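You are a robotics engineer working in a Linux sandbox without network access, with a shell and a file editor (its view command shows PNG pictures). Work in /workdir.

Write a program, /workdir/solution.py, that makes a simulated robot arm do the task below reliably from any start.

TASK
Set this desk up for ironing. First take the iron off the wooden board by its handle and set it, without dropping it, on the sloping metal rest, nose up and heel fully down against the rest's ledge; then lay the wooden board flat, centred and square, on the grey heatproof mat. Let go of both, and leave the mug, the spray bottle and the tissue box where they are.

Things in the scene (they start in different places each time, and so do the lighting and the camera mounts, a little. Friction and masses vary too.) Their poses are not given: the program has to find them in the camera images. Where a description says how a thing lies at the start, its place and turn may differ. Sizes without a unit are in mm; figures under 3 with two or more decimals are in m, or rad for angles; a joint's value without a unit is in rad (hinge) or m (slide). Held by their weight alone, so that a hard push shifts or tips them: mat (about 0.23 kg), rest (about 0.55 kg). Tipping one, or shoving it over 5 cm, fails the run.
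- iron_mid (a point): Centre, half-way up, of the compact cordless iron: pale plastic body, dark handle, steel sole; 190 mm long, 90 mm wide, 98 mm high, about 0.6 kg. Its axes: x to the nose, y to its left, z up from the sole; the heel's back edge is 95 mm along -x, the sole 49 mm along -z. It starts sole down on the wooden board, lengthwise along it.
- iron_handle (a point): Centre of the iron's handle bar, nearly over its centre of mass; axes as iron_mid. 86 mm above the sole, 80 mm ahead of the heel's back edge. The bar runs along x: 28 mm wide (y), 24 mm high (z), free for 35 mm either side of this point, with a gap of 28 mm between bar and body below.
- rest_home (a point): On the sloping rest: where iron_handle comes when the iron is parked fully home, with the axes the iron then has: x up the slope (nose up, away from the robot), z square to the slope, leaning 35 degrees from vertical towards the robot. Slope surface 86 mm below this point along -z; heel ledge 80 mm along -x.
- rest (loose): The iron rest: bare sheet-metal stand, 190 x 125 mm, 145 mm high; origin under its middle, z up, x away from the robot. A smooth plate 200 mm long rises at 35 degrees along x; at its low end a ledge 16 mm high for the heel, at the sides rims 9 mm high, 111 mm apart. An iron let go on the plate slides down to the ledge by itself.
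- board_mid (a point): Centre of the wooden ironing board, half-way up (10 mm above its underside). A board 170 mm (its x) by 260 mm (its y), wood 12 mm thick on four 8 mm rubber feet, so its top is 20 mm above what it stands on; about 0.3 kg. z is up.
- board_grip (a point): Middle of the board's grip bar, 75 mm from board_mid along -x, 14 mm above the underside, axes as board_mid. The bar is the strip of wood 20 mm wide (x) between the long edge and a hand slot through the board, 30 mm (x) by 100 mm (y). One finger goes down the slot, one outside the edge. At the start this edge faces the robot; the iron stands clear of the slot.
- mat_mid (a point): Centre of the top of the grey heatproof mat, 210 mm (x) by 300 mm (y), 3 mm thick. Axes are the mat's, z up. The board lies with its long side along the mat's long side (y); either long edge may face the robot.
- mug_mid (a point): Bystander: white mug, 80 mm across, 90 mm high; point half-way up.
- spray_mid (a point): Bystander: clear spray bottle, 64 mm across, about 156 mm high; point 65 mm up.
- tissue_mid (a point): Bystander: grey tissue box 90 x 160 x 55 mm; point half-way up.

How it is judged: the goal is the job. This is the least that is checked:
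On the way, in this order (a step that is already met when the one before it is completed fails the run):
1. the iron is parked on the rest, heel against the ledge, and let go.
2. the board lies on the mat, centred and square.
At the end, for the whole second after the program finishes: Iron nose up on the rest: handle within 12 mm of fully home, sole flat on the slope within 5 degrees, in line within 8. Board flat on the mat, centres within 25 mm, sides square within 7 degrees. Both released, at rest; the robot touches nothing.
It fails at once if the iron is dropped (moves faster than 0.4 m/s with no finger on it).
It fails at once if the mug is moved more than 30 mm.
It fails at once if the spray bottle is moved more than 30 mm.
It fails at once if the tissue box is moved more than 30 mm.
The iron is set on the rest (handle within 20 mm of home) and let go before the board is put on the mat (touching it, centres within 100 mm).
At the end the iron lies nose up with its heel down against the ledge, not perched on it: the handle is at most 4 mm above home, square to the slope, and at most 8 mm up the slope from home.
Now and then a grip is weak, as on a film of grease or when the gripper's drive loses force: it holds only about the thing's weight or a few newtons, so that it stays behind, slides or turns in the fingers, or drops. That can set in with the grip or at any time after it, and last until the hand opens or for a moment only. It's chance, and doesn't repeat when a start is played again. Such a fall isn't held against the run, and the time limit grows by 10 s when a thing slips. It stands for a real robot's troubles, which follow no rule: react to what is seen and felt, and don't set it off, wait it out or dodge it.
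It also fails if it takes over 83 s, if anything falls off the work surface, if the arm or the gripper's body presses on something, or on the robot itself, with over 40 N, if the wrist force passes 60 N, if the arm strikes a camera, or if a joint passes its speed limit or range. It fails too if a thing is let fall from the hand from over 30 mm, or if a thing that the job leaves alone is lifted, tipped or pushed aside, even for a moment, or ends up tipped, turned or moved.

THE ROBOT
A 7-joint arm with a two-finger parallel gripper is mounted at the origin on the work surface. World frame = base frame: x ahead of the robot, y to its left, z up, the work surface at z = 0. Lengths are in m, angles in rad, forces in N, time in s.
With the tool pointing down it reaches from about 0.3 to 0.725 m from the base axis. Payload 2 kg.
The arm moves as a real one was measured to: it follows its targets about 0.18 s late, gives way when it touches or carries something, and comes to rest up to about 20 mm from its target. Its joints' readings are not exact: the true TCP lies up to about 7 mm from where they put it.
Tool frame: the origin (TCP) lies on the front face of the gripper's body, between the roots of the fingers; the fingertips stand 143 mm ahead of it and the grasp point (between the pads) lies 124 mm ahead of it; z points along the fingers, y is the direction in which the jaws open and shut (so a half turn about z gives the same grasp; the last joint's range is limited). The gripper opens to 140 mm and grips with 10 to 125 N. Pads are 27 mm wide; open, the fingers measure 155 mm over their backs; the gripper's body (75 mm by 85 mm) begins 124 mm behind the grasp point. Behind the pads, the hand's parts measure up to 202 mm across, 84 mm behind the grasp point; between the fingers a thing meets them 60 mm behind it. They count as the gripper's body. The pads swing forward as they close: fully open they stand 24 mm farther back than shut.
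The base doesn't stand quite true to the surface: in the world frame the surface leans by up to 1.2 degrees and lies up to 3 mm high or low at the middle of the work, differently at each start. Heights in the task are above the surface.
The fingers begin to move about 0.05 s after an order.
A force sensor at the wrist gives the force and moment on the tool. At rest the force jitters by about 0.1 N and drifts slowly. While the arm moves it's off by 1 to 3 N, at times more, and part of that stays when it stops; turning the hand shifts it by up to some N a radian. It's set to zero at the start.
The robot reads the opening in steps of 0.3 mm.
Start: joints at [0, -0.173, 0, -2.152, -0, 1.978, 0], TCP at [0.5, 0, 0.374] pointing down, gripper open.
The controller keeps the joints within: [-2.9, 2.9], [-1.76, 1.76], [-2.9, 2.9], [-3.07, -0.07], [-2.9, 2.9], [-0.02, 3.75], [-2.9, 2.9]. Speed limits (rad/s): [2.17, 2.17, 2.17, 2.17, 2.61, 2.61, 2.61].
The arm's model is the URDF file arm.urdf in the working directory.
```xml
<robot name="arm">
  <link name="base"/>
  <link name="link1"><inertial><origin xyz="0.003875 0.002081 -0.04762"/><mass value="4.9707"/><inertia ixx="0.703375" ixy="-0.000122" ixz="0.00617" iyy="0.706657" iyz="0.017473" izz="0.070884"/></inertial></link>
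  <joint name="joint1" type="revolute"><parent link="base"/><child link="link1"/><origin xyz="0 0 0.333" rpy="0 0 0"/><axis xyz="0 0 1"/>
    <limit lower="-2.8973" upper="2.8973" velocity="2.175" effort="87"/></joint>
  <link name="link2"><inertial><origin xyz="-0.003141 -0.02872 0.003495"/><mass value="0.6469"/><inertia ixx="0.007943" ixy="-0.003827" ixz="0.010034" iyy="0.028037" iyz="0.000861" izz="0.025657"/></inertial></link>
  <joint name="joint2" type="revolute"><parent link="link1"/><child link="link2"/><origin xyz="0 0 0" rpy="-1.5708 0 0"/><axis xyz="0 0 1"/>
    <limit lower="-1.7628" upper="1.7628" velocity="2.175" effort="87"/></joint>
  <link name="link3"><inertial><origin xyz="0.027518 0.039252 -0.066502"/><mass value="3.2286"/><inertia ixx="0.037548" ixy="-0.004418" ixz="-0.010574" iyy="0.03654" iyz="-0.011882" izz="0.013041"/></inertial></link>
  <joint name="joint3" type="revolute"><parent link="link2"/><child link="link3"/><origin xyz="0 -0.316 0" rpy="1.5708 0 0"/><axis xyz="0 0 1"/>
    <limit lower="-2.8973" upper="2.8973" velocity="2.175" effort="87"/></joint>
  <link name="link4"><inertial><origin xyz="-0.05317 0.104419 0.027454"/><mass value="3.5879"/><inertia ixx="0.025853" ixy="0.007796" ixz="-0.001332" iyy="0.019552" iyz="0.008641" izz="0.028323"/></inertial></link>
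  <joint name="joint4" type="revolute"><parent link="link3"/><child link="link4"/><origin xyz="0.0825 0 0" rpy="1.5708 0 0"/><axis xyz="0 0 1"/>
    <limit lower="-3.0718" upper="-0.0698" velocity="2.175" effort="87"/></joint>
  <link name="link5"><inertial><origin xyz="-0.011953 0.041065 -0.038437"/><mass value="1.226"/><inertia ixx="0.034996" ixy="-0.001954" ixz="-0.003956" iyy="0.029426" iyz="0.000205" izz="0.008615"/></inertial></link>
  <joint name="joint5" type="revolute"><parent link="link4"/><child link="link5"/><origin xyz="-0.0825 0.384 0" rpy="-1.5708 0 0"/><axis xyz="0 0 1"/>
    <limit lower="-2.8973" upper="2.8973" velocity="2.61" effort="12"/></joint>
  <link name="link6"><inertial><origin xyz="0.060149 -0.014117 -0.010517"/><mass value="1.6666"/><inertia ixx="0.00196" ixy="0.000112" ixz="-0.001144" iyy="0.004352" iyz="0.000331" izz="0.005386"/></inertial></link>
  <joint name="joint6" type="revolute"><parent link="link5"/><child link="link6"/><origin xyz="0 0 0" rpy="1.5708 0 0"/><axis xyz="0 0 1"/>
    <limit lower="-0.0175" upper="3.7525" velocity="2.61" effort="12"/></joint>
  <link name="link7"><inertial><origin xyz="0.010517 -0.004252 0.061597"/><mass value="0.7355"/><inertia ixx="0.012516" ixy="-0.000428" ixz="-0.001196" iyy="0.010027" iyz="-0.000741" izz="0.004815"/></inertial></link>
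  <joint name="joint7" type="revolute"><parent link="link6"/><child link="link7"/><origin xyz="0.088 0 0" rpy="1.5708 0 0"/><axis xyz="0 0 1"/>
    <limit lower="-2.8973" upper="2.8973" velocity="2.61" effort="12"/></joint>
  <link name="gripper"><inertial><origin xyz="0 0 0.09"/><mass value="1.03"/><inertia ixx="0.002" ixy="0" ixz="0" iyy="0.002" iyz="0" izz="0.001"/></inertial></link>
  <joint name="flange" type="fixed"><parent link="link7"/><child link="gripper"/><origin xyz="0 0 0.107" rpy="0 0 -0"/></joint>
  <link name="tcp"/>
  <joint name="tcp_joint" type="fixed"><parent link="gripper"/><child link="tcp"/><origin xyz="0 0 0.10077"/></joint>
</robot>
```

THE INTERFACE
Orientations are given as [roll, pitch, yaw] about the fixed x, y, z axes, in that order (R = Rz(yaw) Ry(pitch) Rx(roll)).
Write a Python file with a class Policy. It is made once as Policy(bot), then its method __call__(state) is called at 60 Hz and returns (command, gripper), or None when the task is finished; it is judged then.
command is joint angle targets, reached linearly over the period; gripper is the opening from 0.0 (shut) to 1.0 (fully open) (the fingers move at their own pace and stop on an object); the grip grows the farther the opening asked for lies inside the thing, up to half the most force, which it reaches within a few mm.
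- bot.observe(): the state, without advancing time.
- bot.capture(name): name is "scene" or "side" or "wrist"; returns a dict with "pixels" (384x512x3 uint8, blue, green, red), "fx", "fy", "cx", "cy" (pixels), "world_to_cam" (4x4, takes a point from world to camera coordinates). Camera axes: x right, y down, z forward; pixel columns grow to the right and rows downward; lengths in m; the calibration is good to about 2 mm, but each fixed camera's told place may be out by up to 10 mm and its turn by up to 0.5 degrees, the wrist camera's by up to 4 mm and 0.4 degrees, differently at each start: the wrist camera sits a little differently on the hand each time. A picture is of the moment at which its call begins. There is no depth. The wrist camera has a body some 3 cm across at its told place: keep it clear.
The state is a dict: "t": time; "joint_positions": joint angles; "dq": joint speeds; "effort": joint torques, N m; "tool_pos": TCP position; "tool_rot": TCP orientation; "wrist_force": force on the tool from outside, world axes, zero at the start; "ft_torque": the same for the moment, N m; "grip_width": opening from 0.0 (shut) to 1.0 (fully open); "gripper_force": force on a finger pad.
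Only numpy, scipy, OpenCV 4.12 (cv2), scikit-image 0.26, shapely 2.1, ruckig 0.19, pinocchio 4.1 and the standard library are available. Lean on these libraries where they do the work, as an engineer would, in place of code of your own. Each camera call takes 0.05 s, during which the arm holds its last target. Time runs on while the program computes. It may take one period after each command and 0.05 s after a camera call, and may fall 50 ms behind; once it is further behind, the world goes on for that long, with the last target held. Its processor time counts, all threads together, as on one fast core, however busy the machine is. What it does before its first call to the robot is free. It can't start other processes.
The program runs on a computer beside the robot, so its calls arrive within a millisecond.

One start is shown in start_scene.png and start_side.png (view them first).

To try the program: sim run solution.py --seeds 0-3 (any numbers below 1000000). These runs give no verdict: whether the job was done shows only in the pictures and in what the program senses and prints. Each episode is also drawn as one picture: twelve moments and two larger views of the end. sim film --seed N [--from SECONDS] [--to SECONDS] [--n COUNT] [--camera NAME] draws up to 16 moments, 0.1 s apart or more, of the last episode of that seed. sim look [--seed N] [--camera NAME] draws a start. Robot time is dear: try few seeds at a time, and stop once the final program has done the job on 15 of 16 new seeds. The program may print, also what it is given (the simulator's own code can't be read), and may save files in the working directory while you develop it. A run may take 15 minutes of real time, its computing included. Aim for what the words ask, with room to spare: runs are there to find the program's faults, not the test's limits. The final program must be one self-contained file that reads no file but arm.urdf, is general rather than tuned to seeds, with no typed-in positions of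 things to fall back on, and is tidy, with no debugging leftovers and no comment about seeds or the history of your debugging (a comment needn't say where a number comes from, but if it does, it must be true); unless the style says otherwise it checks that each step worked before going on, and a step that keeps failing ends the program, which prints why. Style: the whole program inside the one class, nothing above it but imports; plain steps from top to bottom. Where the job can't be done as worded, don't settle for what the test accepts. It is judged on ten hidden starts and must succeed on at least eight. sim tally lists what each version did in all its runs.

View /workdir/start_scene.png

View /workdir/start_side.png

```bash
cd /workdir; ls -la; sim --help; sim run --help; sim look --help; sim film --help; nproc; which python python3; python3 -c "import cv2, pinocchio, ruckig; print('ok')"
```

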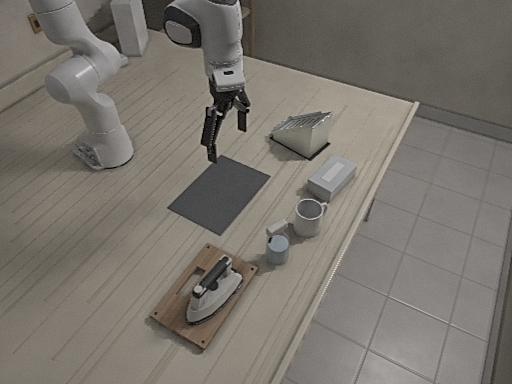

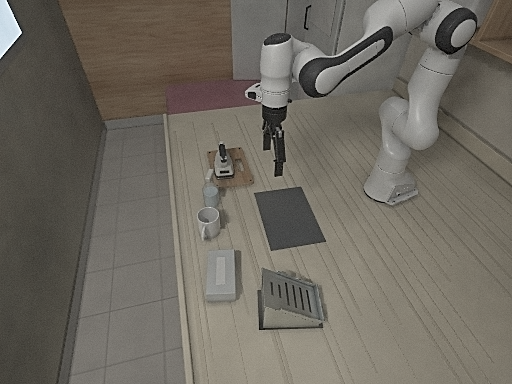

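```text
total 584
drwxr-xr-x  3 agent agent   4096 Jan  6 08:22 .
drwxr-xr-x 23 root  root    4096 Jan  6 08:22 ..
-rw-r--r--  1 agent agent   3564 Jan  1  1970 arm.urdf
drwxr-xr-x  2 agent agent   4096 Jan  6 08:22 pics
-rw-r--r--  1 agent agent 281532 Jan  1  1970 start_scene.png
-rw-r--r--  1 agent agent 295543 Jan  1  1970 start_side.png
usage: sim [-h] {run,look,film,tally} ...

positional arguments:
  {run,look,film,tally}

options:
  -h, --help            show this help message and exit
usage: sim run [-h] [--seeds SEEDS] [--film] program

positional arguments:
  program

options:
  -h, --help     show this help message and exit
  --seeds SEEDS
  --film
usage: sim look [-h] [--seed SEED] [--camera CAMERA]

options:
  -h, --help       show this help message and exit
  --seed SEED
  --camera CAMERA
usage: sim film [-h] [--seed SEED] [--from START] [--to STOP] [--n N]
                [--camera CAMERA]

options:
  -h, --help       show this help message and exit
  --seed SEED
  --from START
  --to STOP
  --n N
  --camera CAMERA
4
/bin/python
/bin/python3
ok
```

```bash
cd /workdir; for s in 0 1 2; do for c in scene side wrist; do sim look --seed $s --camera $c; done; done; ls pics; sim tally
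```

```text
picture: /workdir/pics/look_1.png
picture: /workdir/pics/look_2.png
picture: /workdir/pics/look_3.png
picture: /workdir/pics/look_4.png
picture: /workdir/pics/look_5.png
picture: /workdir/pics/look_6.png
picture: /workdir/pics/look_7.png
picture: /workdir/pics/look_8.png
picture: /workdir/pics/look_9.png
look_1.png
look_2.png
look_3.png
look_4.png
look_5.png
look_6.png
look_7.png
look_8.png
look_9.png
no runs yet
```

```bash
cd /workdir; for s in 3 4 5 6 7 8; do for c in scene side wrist; do sim look --seed $s --camera $c >/dev/null; done; done; python3 -c "
import cv2,numpy as np
for k in range(3):
  im=[cv2.imread(f'pics/look_{i}.png') for i in range(1+9*k,10+9*k)]
  print(im[0].shape)
  cv2.imwrite(f'm{k}.png',np.vstack([np.hstack(im[3*r:3*r+3]) for r in range(3)]))
"
```

View /workdir/m0.png

View /workdir/m1.png

View /workdir/m2.png

```text
(384, 512, 3)
(384, 512, 3)
(384, 512, 3)
```

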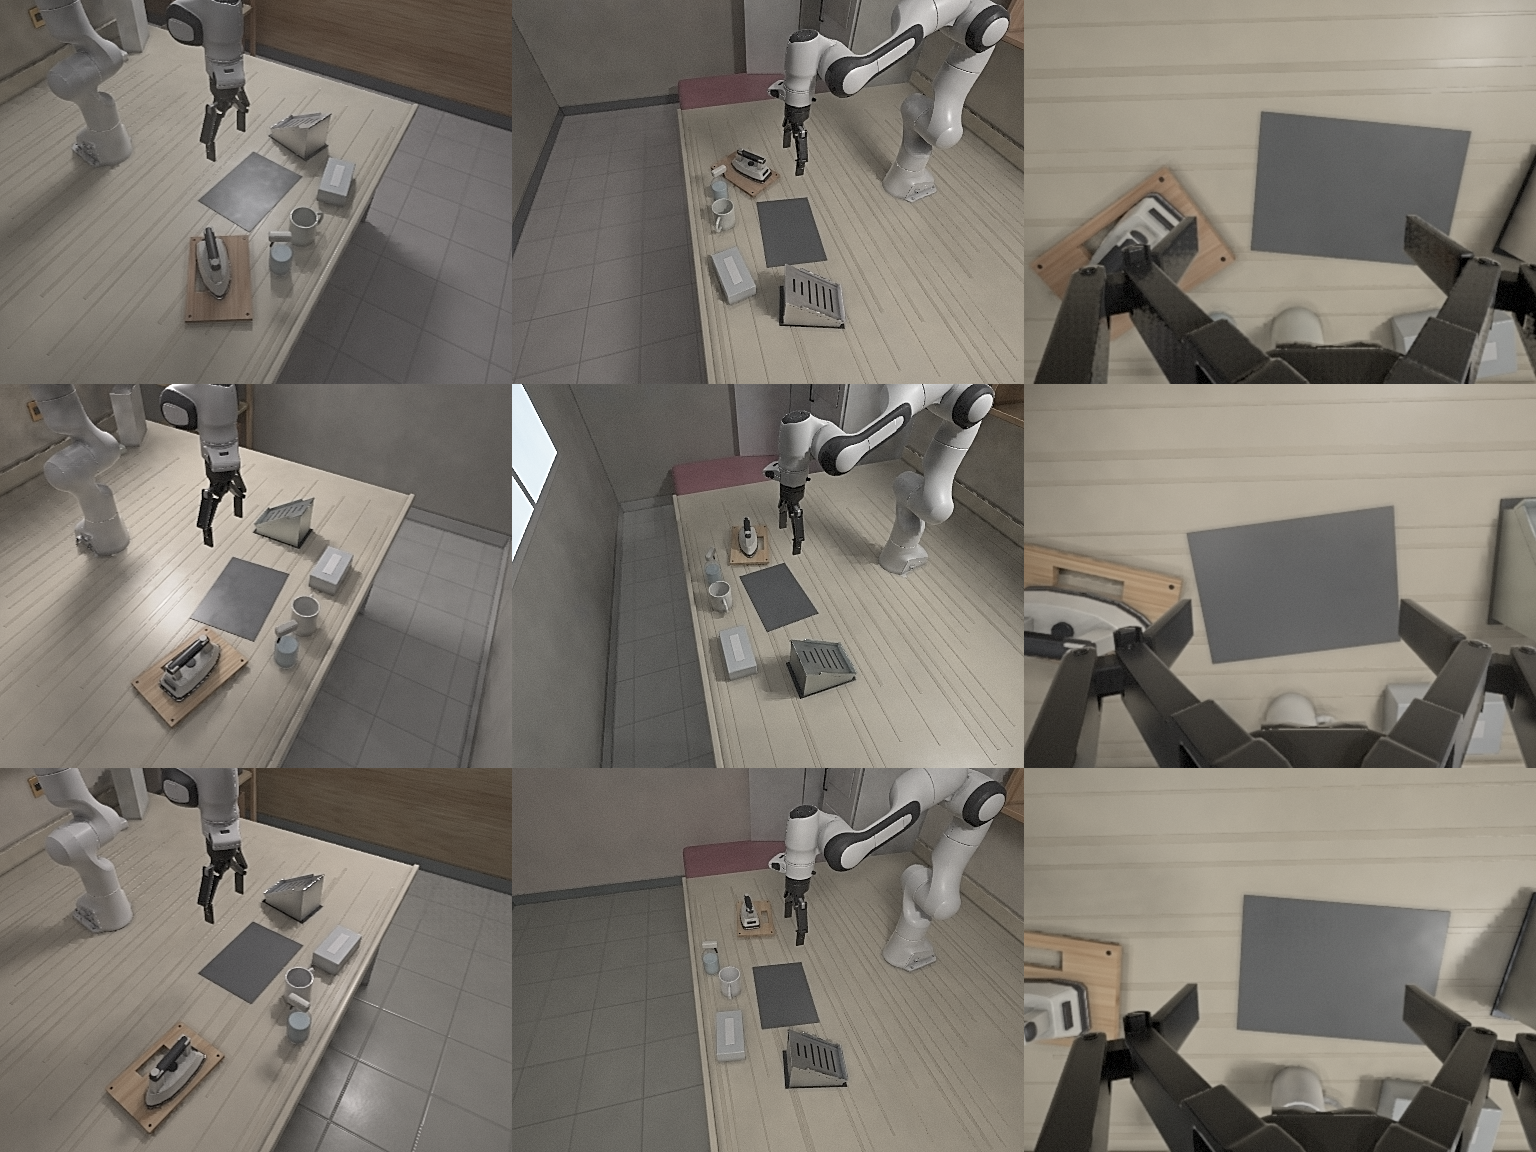

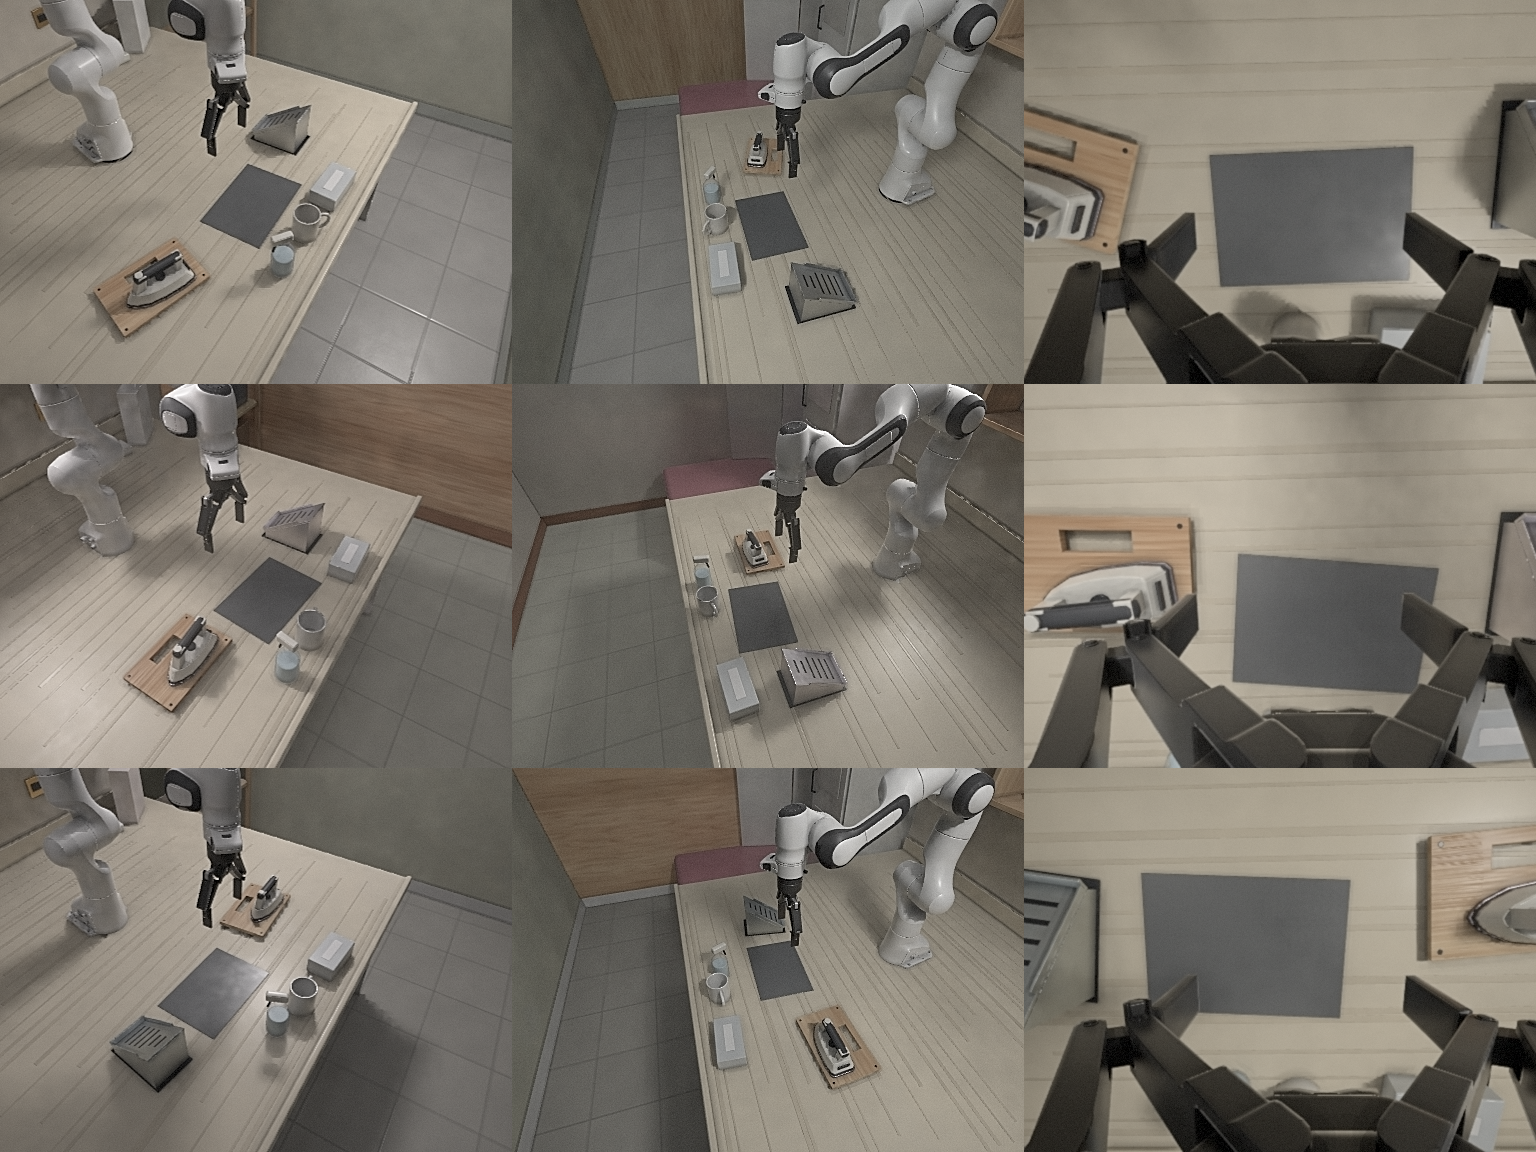

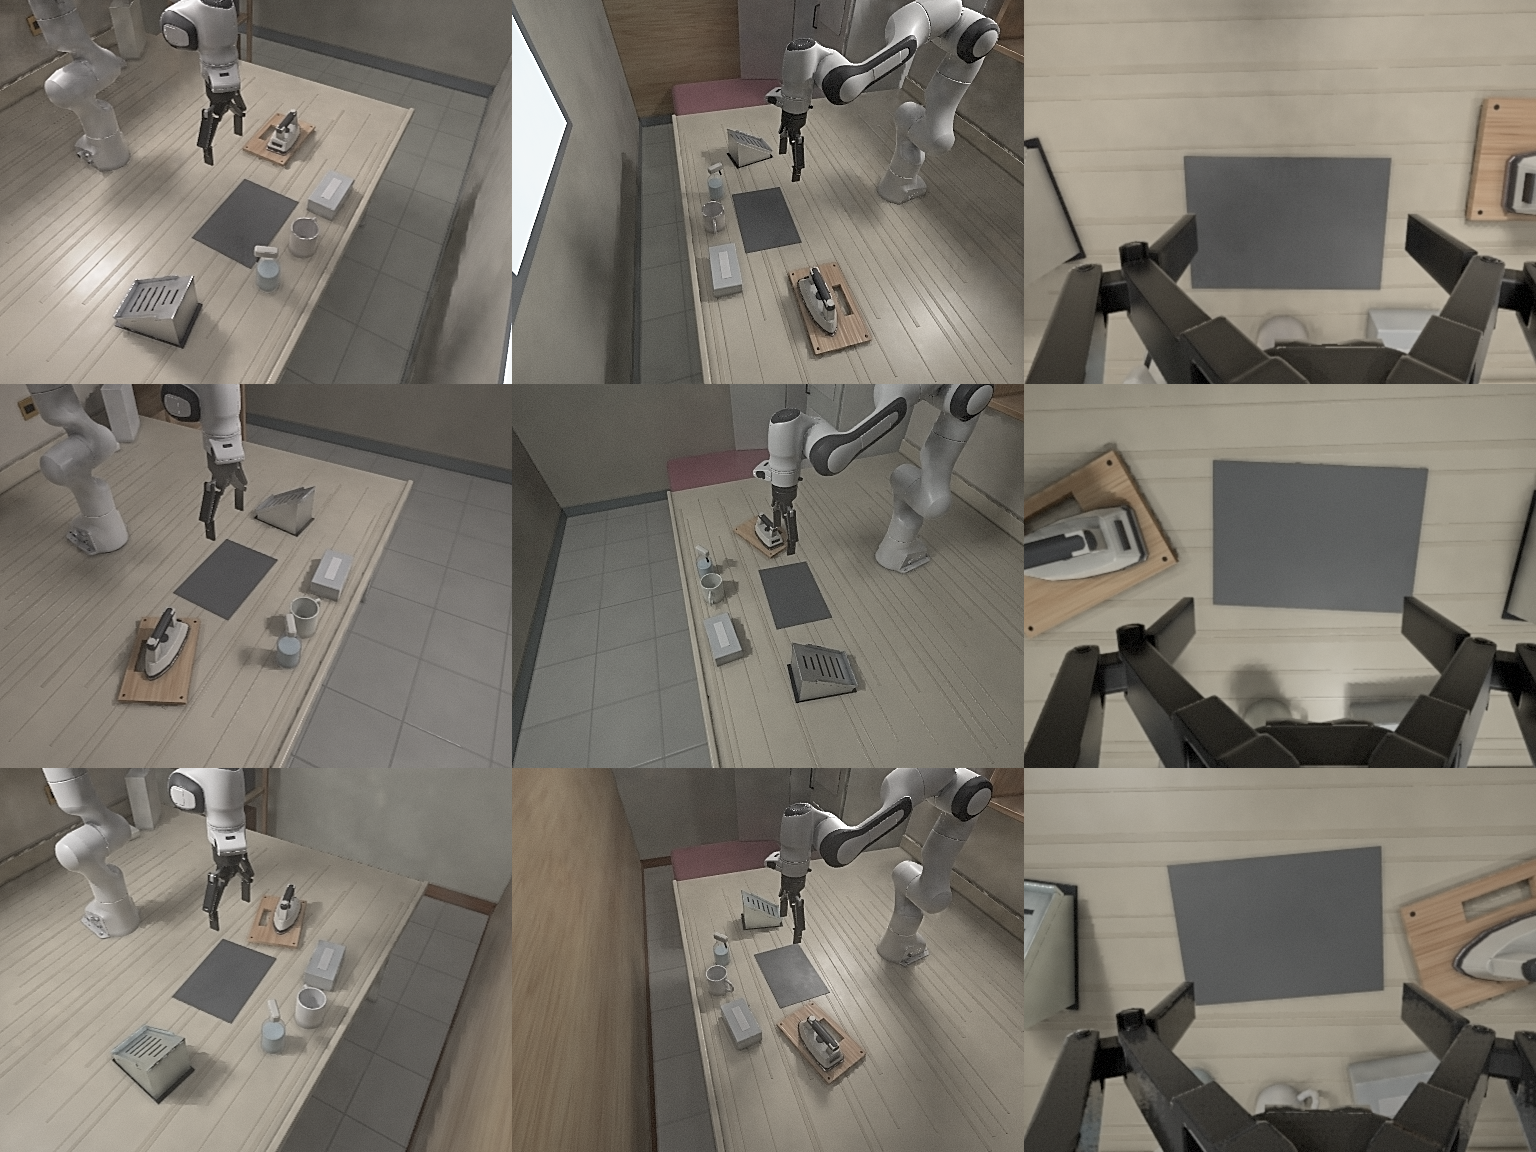

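```bash
cd /workdir; mkdir -p dev data; cat > dev/survey.py <<'E'
import numpy as np, pinocchio as pin, pickle, time, os
from scipy.spatial.transform import Rotation as Rot
class Policy:
    def __init__(s, bot):
        s.bot=bot; s.m=pin.buildModelFromUrdf('arm.urdf'); s.d=s.m.createData(); s.f=s.m.getFrameId('tcp')
        s.g=s.run(); s.log=[]; s.pics=[]; s.grip=1.0
    def __call__(s, st):
        s.st=st
        r=next(s.g,None)
        if r is not None: s.log.append((st,r[0].copy()))
        return r
    def fk(s,q):
        pin.framesForwardKinematics(s.m,s.d,q); return s.d.oMf[s.f].homogeneous.copy()
    def ik(s,T,q):
        q=q.copy()
        for i in range(30):
            A=s.fk(q); e=np.r_[T[:3,3]-A[:3,3],pin.log3(T[:3,:3]@A[:3,:3].T)]
            if np.abs(e).max()<1e-5: break
            J=pin.computeFrameJacobian(s.m,s.d,q,s.f,pin.LOCAL_WORLD_ALIGNED)
            q+=J.T@np.linalg.solve(J@J.T+1e-4*np.eye(6),e)
        return q
    def go(s,p,yaw,dur,pitch=0):
        T=np.eye(4); T[:3,:3]=Rot.from_euler('xyz',[np.pi,pitch,yaw]).as_matrix(); T[:3,3]=p
        A=s.fk(s.q); n=int(dur*60); w=pin.log3(T[:3,:3]@A[:3,:3].T)
        for i in range(1,n+1):
            u=i/n; u=u**3*(10-15*u+6*u*u); B=np.eye(4); B[:3,3]=A[:3,3]+u*(T[:3,3]-A[:3,3]); B[:3,:3]=pin.exp3(w*u)@A[:3,:3]
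            s.q=s.ik(B,s.q); yield s.q,s.grip
        for i in range(45): yield s.q,s.grip
        print('err',np.round((np.array(s.st['tool_pos'])-p)*1000,1),np.round(np.array(s.st['joint_positions'])-s.q,4),np.round(s.st['wrist_force'],1))
    def snap(s,names):
        for n in names:
            c=s.bot.capture(n); c['name']=n; c['st']=s.bot.observe(); s.pics.append(c)
    def run(s):
        s.q=np.array(s.st['joint_positions']); print(s.st)
        s.snap(['scene','side','wrist'])
        for c in s.pics: print(c['name'],c['fx'],c['fy'],c['cx'],c['cy'],'\n',np.linalg.inv(c['world_to_cam']).round(3))
        print((np.linalg.inv(s.fk(s.q))@np.linalg.inv(c['world_to_cam'])).round(4))
        for sg in (1,-1):
            yield from s.go([0.5,0.3*sg,0.38],0,1.5 if sg==1 else 2.2); s.snap(['wrist','scene','side'])
            yield from s.go([0.56,0.3*sg,0.36],0.5*sg,1.0); s.snap(['wrist'])
        k=len(os.listdir('data'))
        pickle.dump((s.pics,s.log),open(f'data/s_{time.time():.3f}.pkl','wb'))
E
sim run dev/survey.py --seeds 0; ls data
```

```text
seed 0: ran (10.6 s, 0.05 s of it while the program computed)
  peaks (forces smoothed over 0.04 s; joint_speed as a share of its limit): {'wrist_N': 1.7, 'joint_speed': 0.35}
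  printed:
    {'t': 0.0, 'joint_positions': array([-2.38619857e-05, -1.70485761e-01,  4.58060237e-05, -2.15158265e+00,
           -2.09801932e-07,  1.97838338e+00,  4.50341280e-05]), 'dq': array([-0.0034245 , -0.00157236, -0.00278813, -0.00032445,  0.0014693 ,
            0.00501143,  0.0003567 ]), 'effort': array([ -0.30860411, -25.95079678,  -0.5311898 ,  24.14558325,
             0.62194028,   2.63512926,  -0.04493673]), 'tool_pos': array([5.00163336e-01, 1.09207823e-05, 3.72892552e-01]), 'tool_rot': array([ 3.14158457e+00,  2.71350748e-03, -2.36922533e-05]), 'wrist_force': array([0., 0., 0.]), 'ft_torque': array([-0.00209404, -0.0013545 , -0.00314977]), 'gripper_force': 0.0, 'grip_width': 0.9991785714285714}
    scene 407.49503044515416 407.49503044515416 247.07924901320973 192.3396950226361 
     [[ 0.862  0.371 -0.347  0.986]
     [ 0.507 -0.622  0.596 -0.722]
     [ 0.005 -0.689 -0.724  0.99 ]
     [ 0.     0.     0.     1.   ]]
    side 309.1491581107814 309.1491581107814 254.44158307606023 189.46269237585014 
     [[-0.967  0.167 -0.192  0.798]
     [ 0.253  0.698 -0.67   0.752]
     [ 0.022 -0.697 -0.717  0.925]
     [ 0.     0.     0.     1.   ]]
    wrist 308.00767767441977 308.00767767441977 258.1538138176467 191.2283158116187 
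     [[ 0.001  0.978  0.207  0.43 ]
     [ 1.    -0.001 -0.001 -0.012]
     [-0.001  0.207 -0.978  0.454]
     [ 0.     0.     0.     1.   ]]
    [[ 1.300e-03  9.778e-01  2.096e-01 -7.020e-02]
     [-1.000e+00  1.200e-03  8.000e-04  1.220e-02]
     [ 5.000e-04 -2.096e-01  9.778e-01 -8.080e-02]
     [ 0.000e+00  0.000e+00  0.000e+00  1.000e+00]]
    err [-1.9 -0.6 -5.9] [-0.0024 -0.0125 -0.0019 -0.0338  0.0146  0.0367 -0.0266] [-0.1  0.4 -0.5]
    err [-1.6  0.4 -6.2] [ 0.0073 -0.0106 -0.0115 -0.0325  0.0126  0.0367  0.0118] [-0.5  0.4 -0.1]
    err [-3.3  0.4 -5.9] [ 0.0005 -0.0113  0.0023 -0.0311 -0.0162  0.0278  0.0191] [-0.2  0.5 -0.2]
    err [-2.1 -1.5 -6.3] [-0.0101 -0.0099  0.012  -0.0321 -0.014   0.0365 -0.0178] [ 0.  -0.  -0.1]
seed 0 drawn, picture: /workdir/pics/film_1_0.png
1 run
s_1799223900.353.pkl
```

```bash
cd /workdir; python3 -c "
import cv2,numpy as np,pickle,glob
p,l=pickle.load(open(sorted(glob.glob('data/s_*'))[0],'rb'))
w=[cv2.resize(c['pixels'],None,fx=2,fy=2,interpolation=cv2.INTER_CUBIC) for c in p if c['name']=='wrist'][1:]
cv2.imwrite('m0.png',np.vstack([np.hstack(w[:2]),np.hstack(w[2:])]))
for st,q in l[::12]: print(round(st['t'],2),np.round(st['joint_positions']-q,3),np.round(st['wrist_force'],1))
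"
```

View /workdir/m0.png

View /workdir/pics/film_1_0.png

```text
0.0 [0. 0. 0. 0. 0. 0. 0.] [0. 0. 0.]
0.35 [-0.006  0.001 -0.008 -0.    -0.002  0.    -0.013] [0.  0.3 0.3]
0.55 [-0.032 -0.002 -0.039 -0.007 -0.008  0.002 -0.074] [-0.2 -1.1 -0.9]
0.75 [-0.059 -0.025 -0.068 -0.037 -0.016  0.008 -0.133] [-1.7 -2.6  1. ]
0.95 [-0.066 -0.072 -0.074 -0.095 -0.009  0.018 -0.154] [-1.  -1.8 -1.4]
1.15 [-0.059 -0.108 -0.058 -0.136  0.007  0.035 -0.14 ] [ 0.7  0.5 -0.2]
1.35 [-0.04  -0.102 -0.031 -0.134  0.026  0.051 -0.1  ] [-1.   2.4 -2.1]
1.55 [-0.015 -0.057 -0.009 -0.087  0.023  0.052 -0.051] [-0.4  2.   0. ]
1.75 [-0.002 -0.021 -0.002 -0.046  0.016  0.043 -0.027] [ 0.3  1.2 -0.7]
1.95 [-0.002 -0.013 -0.002 -0.036  0.015  0.038 -0.027] [ 0.5  0.4 -0.3]
2.15 [-0.002 -0.012 -0.002 -0.034  0.015  0.037 -0.027] [-0.   0.3 -0.7]
2.35 [-0.002 -0.012 -0.002 -0.034  0.015  0.037 -0.027] [-0.1  0.2 -0.4]
2.7 [-0.001 -0.019 -0.002 -0.04   0.016  0.036 -0.008] [-0.   0.5 -0.7]
2.9 [ 0.005 -0.056 -0.002 -0.074  0.023  0.036  0.104] [ 0.  -0.4  0.1]
3.1 [ 0.016 -0.094 -0.005 -0.113  0.029  0.039  0.193] [-0.   1.4  0.6]
3.3 [ 0.017 -0.091 -0.011 -0.114  0.029  0.045  0.168] [-0.2 -0.5 -0.5]
3.5 [ 0.009 -0.045 -0.012 -0.074  0.019  0.046  0.07 ] [ 0.8  0.5 -1.1]
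3.7 [ 0.007 -0.014 -0.013 -0.042  0.013  0.043  0.02 ] [-0.2  0.2 -0.3]
3.9 [ 0.007 -0.011 -0.012 -0.034  0.013  0.038  0.013] [-0.3 -0.3 -0.5]
4.1 [ 0.007 -0.011 -0.012 -0.033  0.013  0.037  0.012] [-0.6  0.2 -0.1]
4.3 [ 0.007 -0.011 -0.012 -0.033  0.013  0.037  0.012] [-0.5  0.4 -0.1]
4.55 [ 0.013 -0.001 -0.009 -0.02   0.009  0.033  0.016] [-0.4  0.5  0. ]
4.75 [ 0.038  0.045  0.005  0.039 -0.008  0.017  0.038] [-1.   0.2  0.3]
4.95 [ 0.064  0.122  0.035  0.131 -0.038 -0.008  0.073] [ 0.4  2.  -0.1]
5.15 [ 0.083  0.165  0.064  0.179 -0.052 -0.028  0.102] [-3.1  0.6 -2.4]
5.35 [ 0.092  0.148  0.085  0.16  -0.036 -0.035  0.115] [0.5 1.  1.3]
5.55 [ 0.093  0.086  0.092  0.09  -0.018 -0.03   0.114] [-0.2  1.3  2.6]
5.75 [ 0.083  0.013  0.082  0.007 -0.012 -0.018  0.1  ] [ 0.3 -1.9  1. ]
5.95 [ 0.064 -0.046  0.06  -0.067 -0.017  0.002  0.078] [ 1.9 -0.8  1.1]
6.15 [ 0.041 -0.077  0.035 -0.102 -0.026  0.018  0.055] [-1.4 -0.5  1. ]
6.35 [ 0.018 -0.058  0.014 -0.081 -0.024  0.026  0.033] [-1.  -1.3  1.1]
6.55 [ 0.002 -0.025  0.003 -0.047 -0.018  0.028  0.02 ] [-1.  -1.3 -0.4]
6.75 [ 0.001 -0.012  0.002 -0.033 -0.016  0.028  0.019] [0.1 0.2 0. ]
6.95 [ 0.001 -0.011  0.002 -0.031 -0.016  0.028  0.019] [-0.3  0.6  0.2]
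7.15 [ 0.001 -0.011  0.002 -0.031 -0.016  0.028  0.019] [-0.4  0.3 -0.2]
7.5 [ 0.    -0.012  0.002 -0.032 -0.016  0.028  0.018] [-0.2  0.1 -0.1]
7.7 [-0.003 -0.032  0.002 -0.051 -0.02   0.027 -0.045] [-0.3  0.4 -0.3]
7.9 [-0.015 -0.076  0.003 -0.093 -0.023  0.028 -0.171] [-0.6  1.1  0.7]
8.1 [-0.023 -0.096  0.008 -0.117 -0.026  0.032 -0.205] [-0.3  0.2  0.8]
8.3 [-0.017 -0.068  0.012 -0.094 -0.022  0.036 -0.129] [ 1.2 -0.3 -0. ]
8.5 [-0.01  -0.024  0.012 -0.051 -0.016  0.037 -0.041] [ 0.8  0.4 -0.4]
8.7 [-0.01  -0.01   0.012 -0.035 -0.014  0.037 -0.021] [ 0.3 -0.3 -0.1]
8.9 [-0.01  -0.01   0.012 -0.033 -0.014  0.037 -0.018] [ 0.  -0.  -0.2]
9.1 [-0.01  -0.01   0.012 -0.032 -0.014  0.037 -0.018] [ 0.   0.2 -0. ]
```

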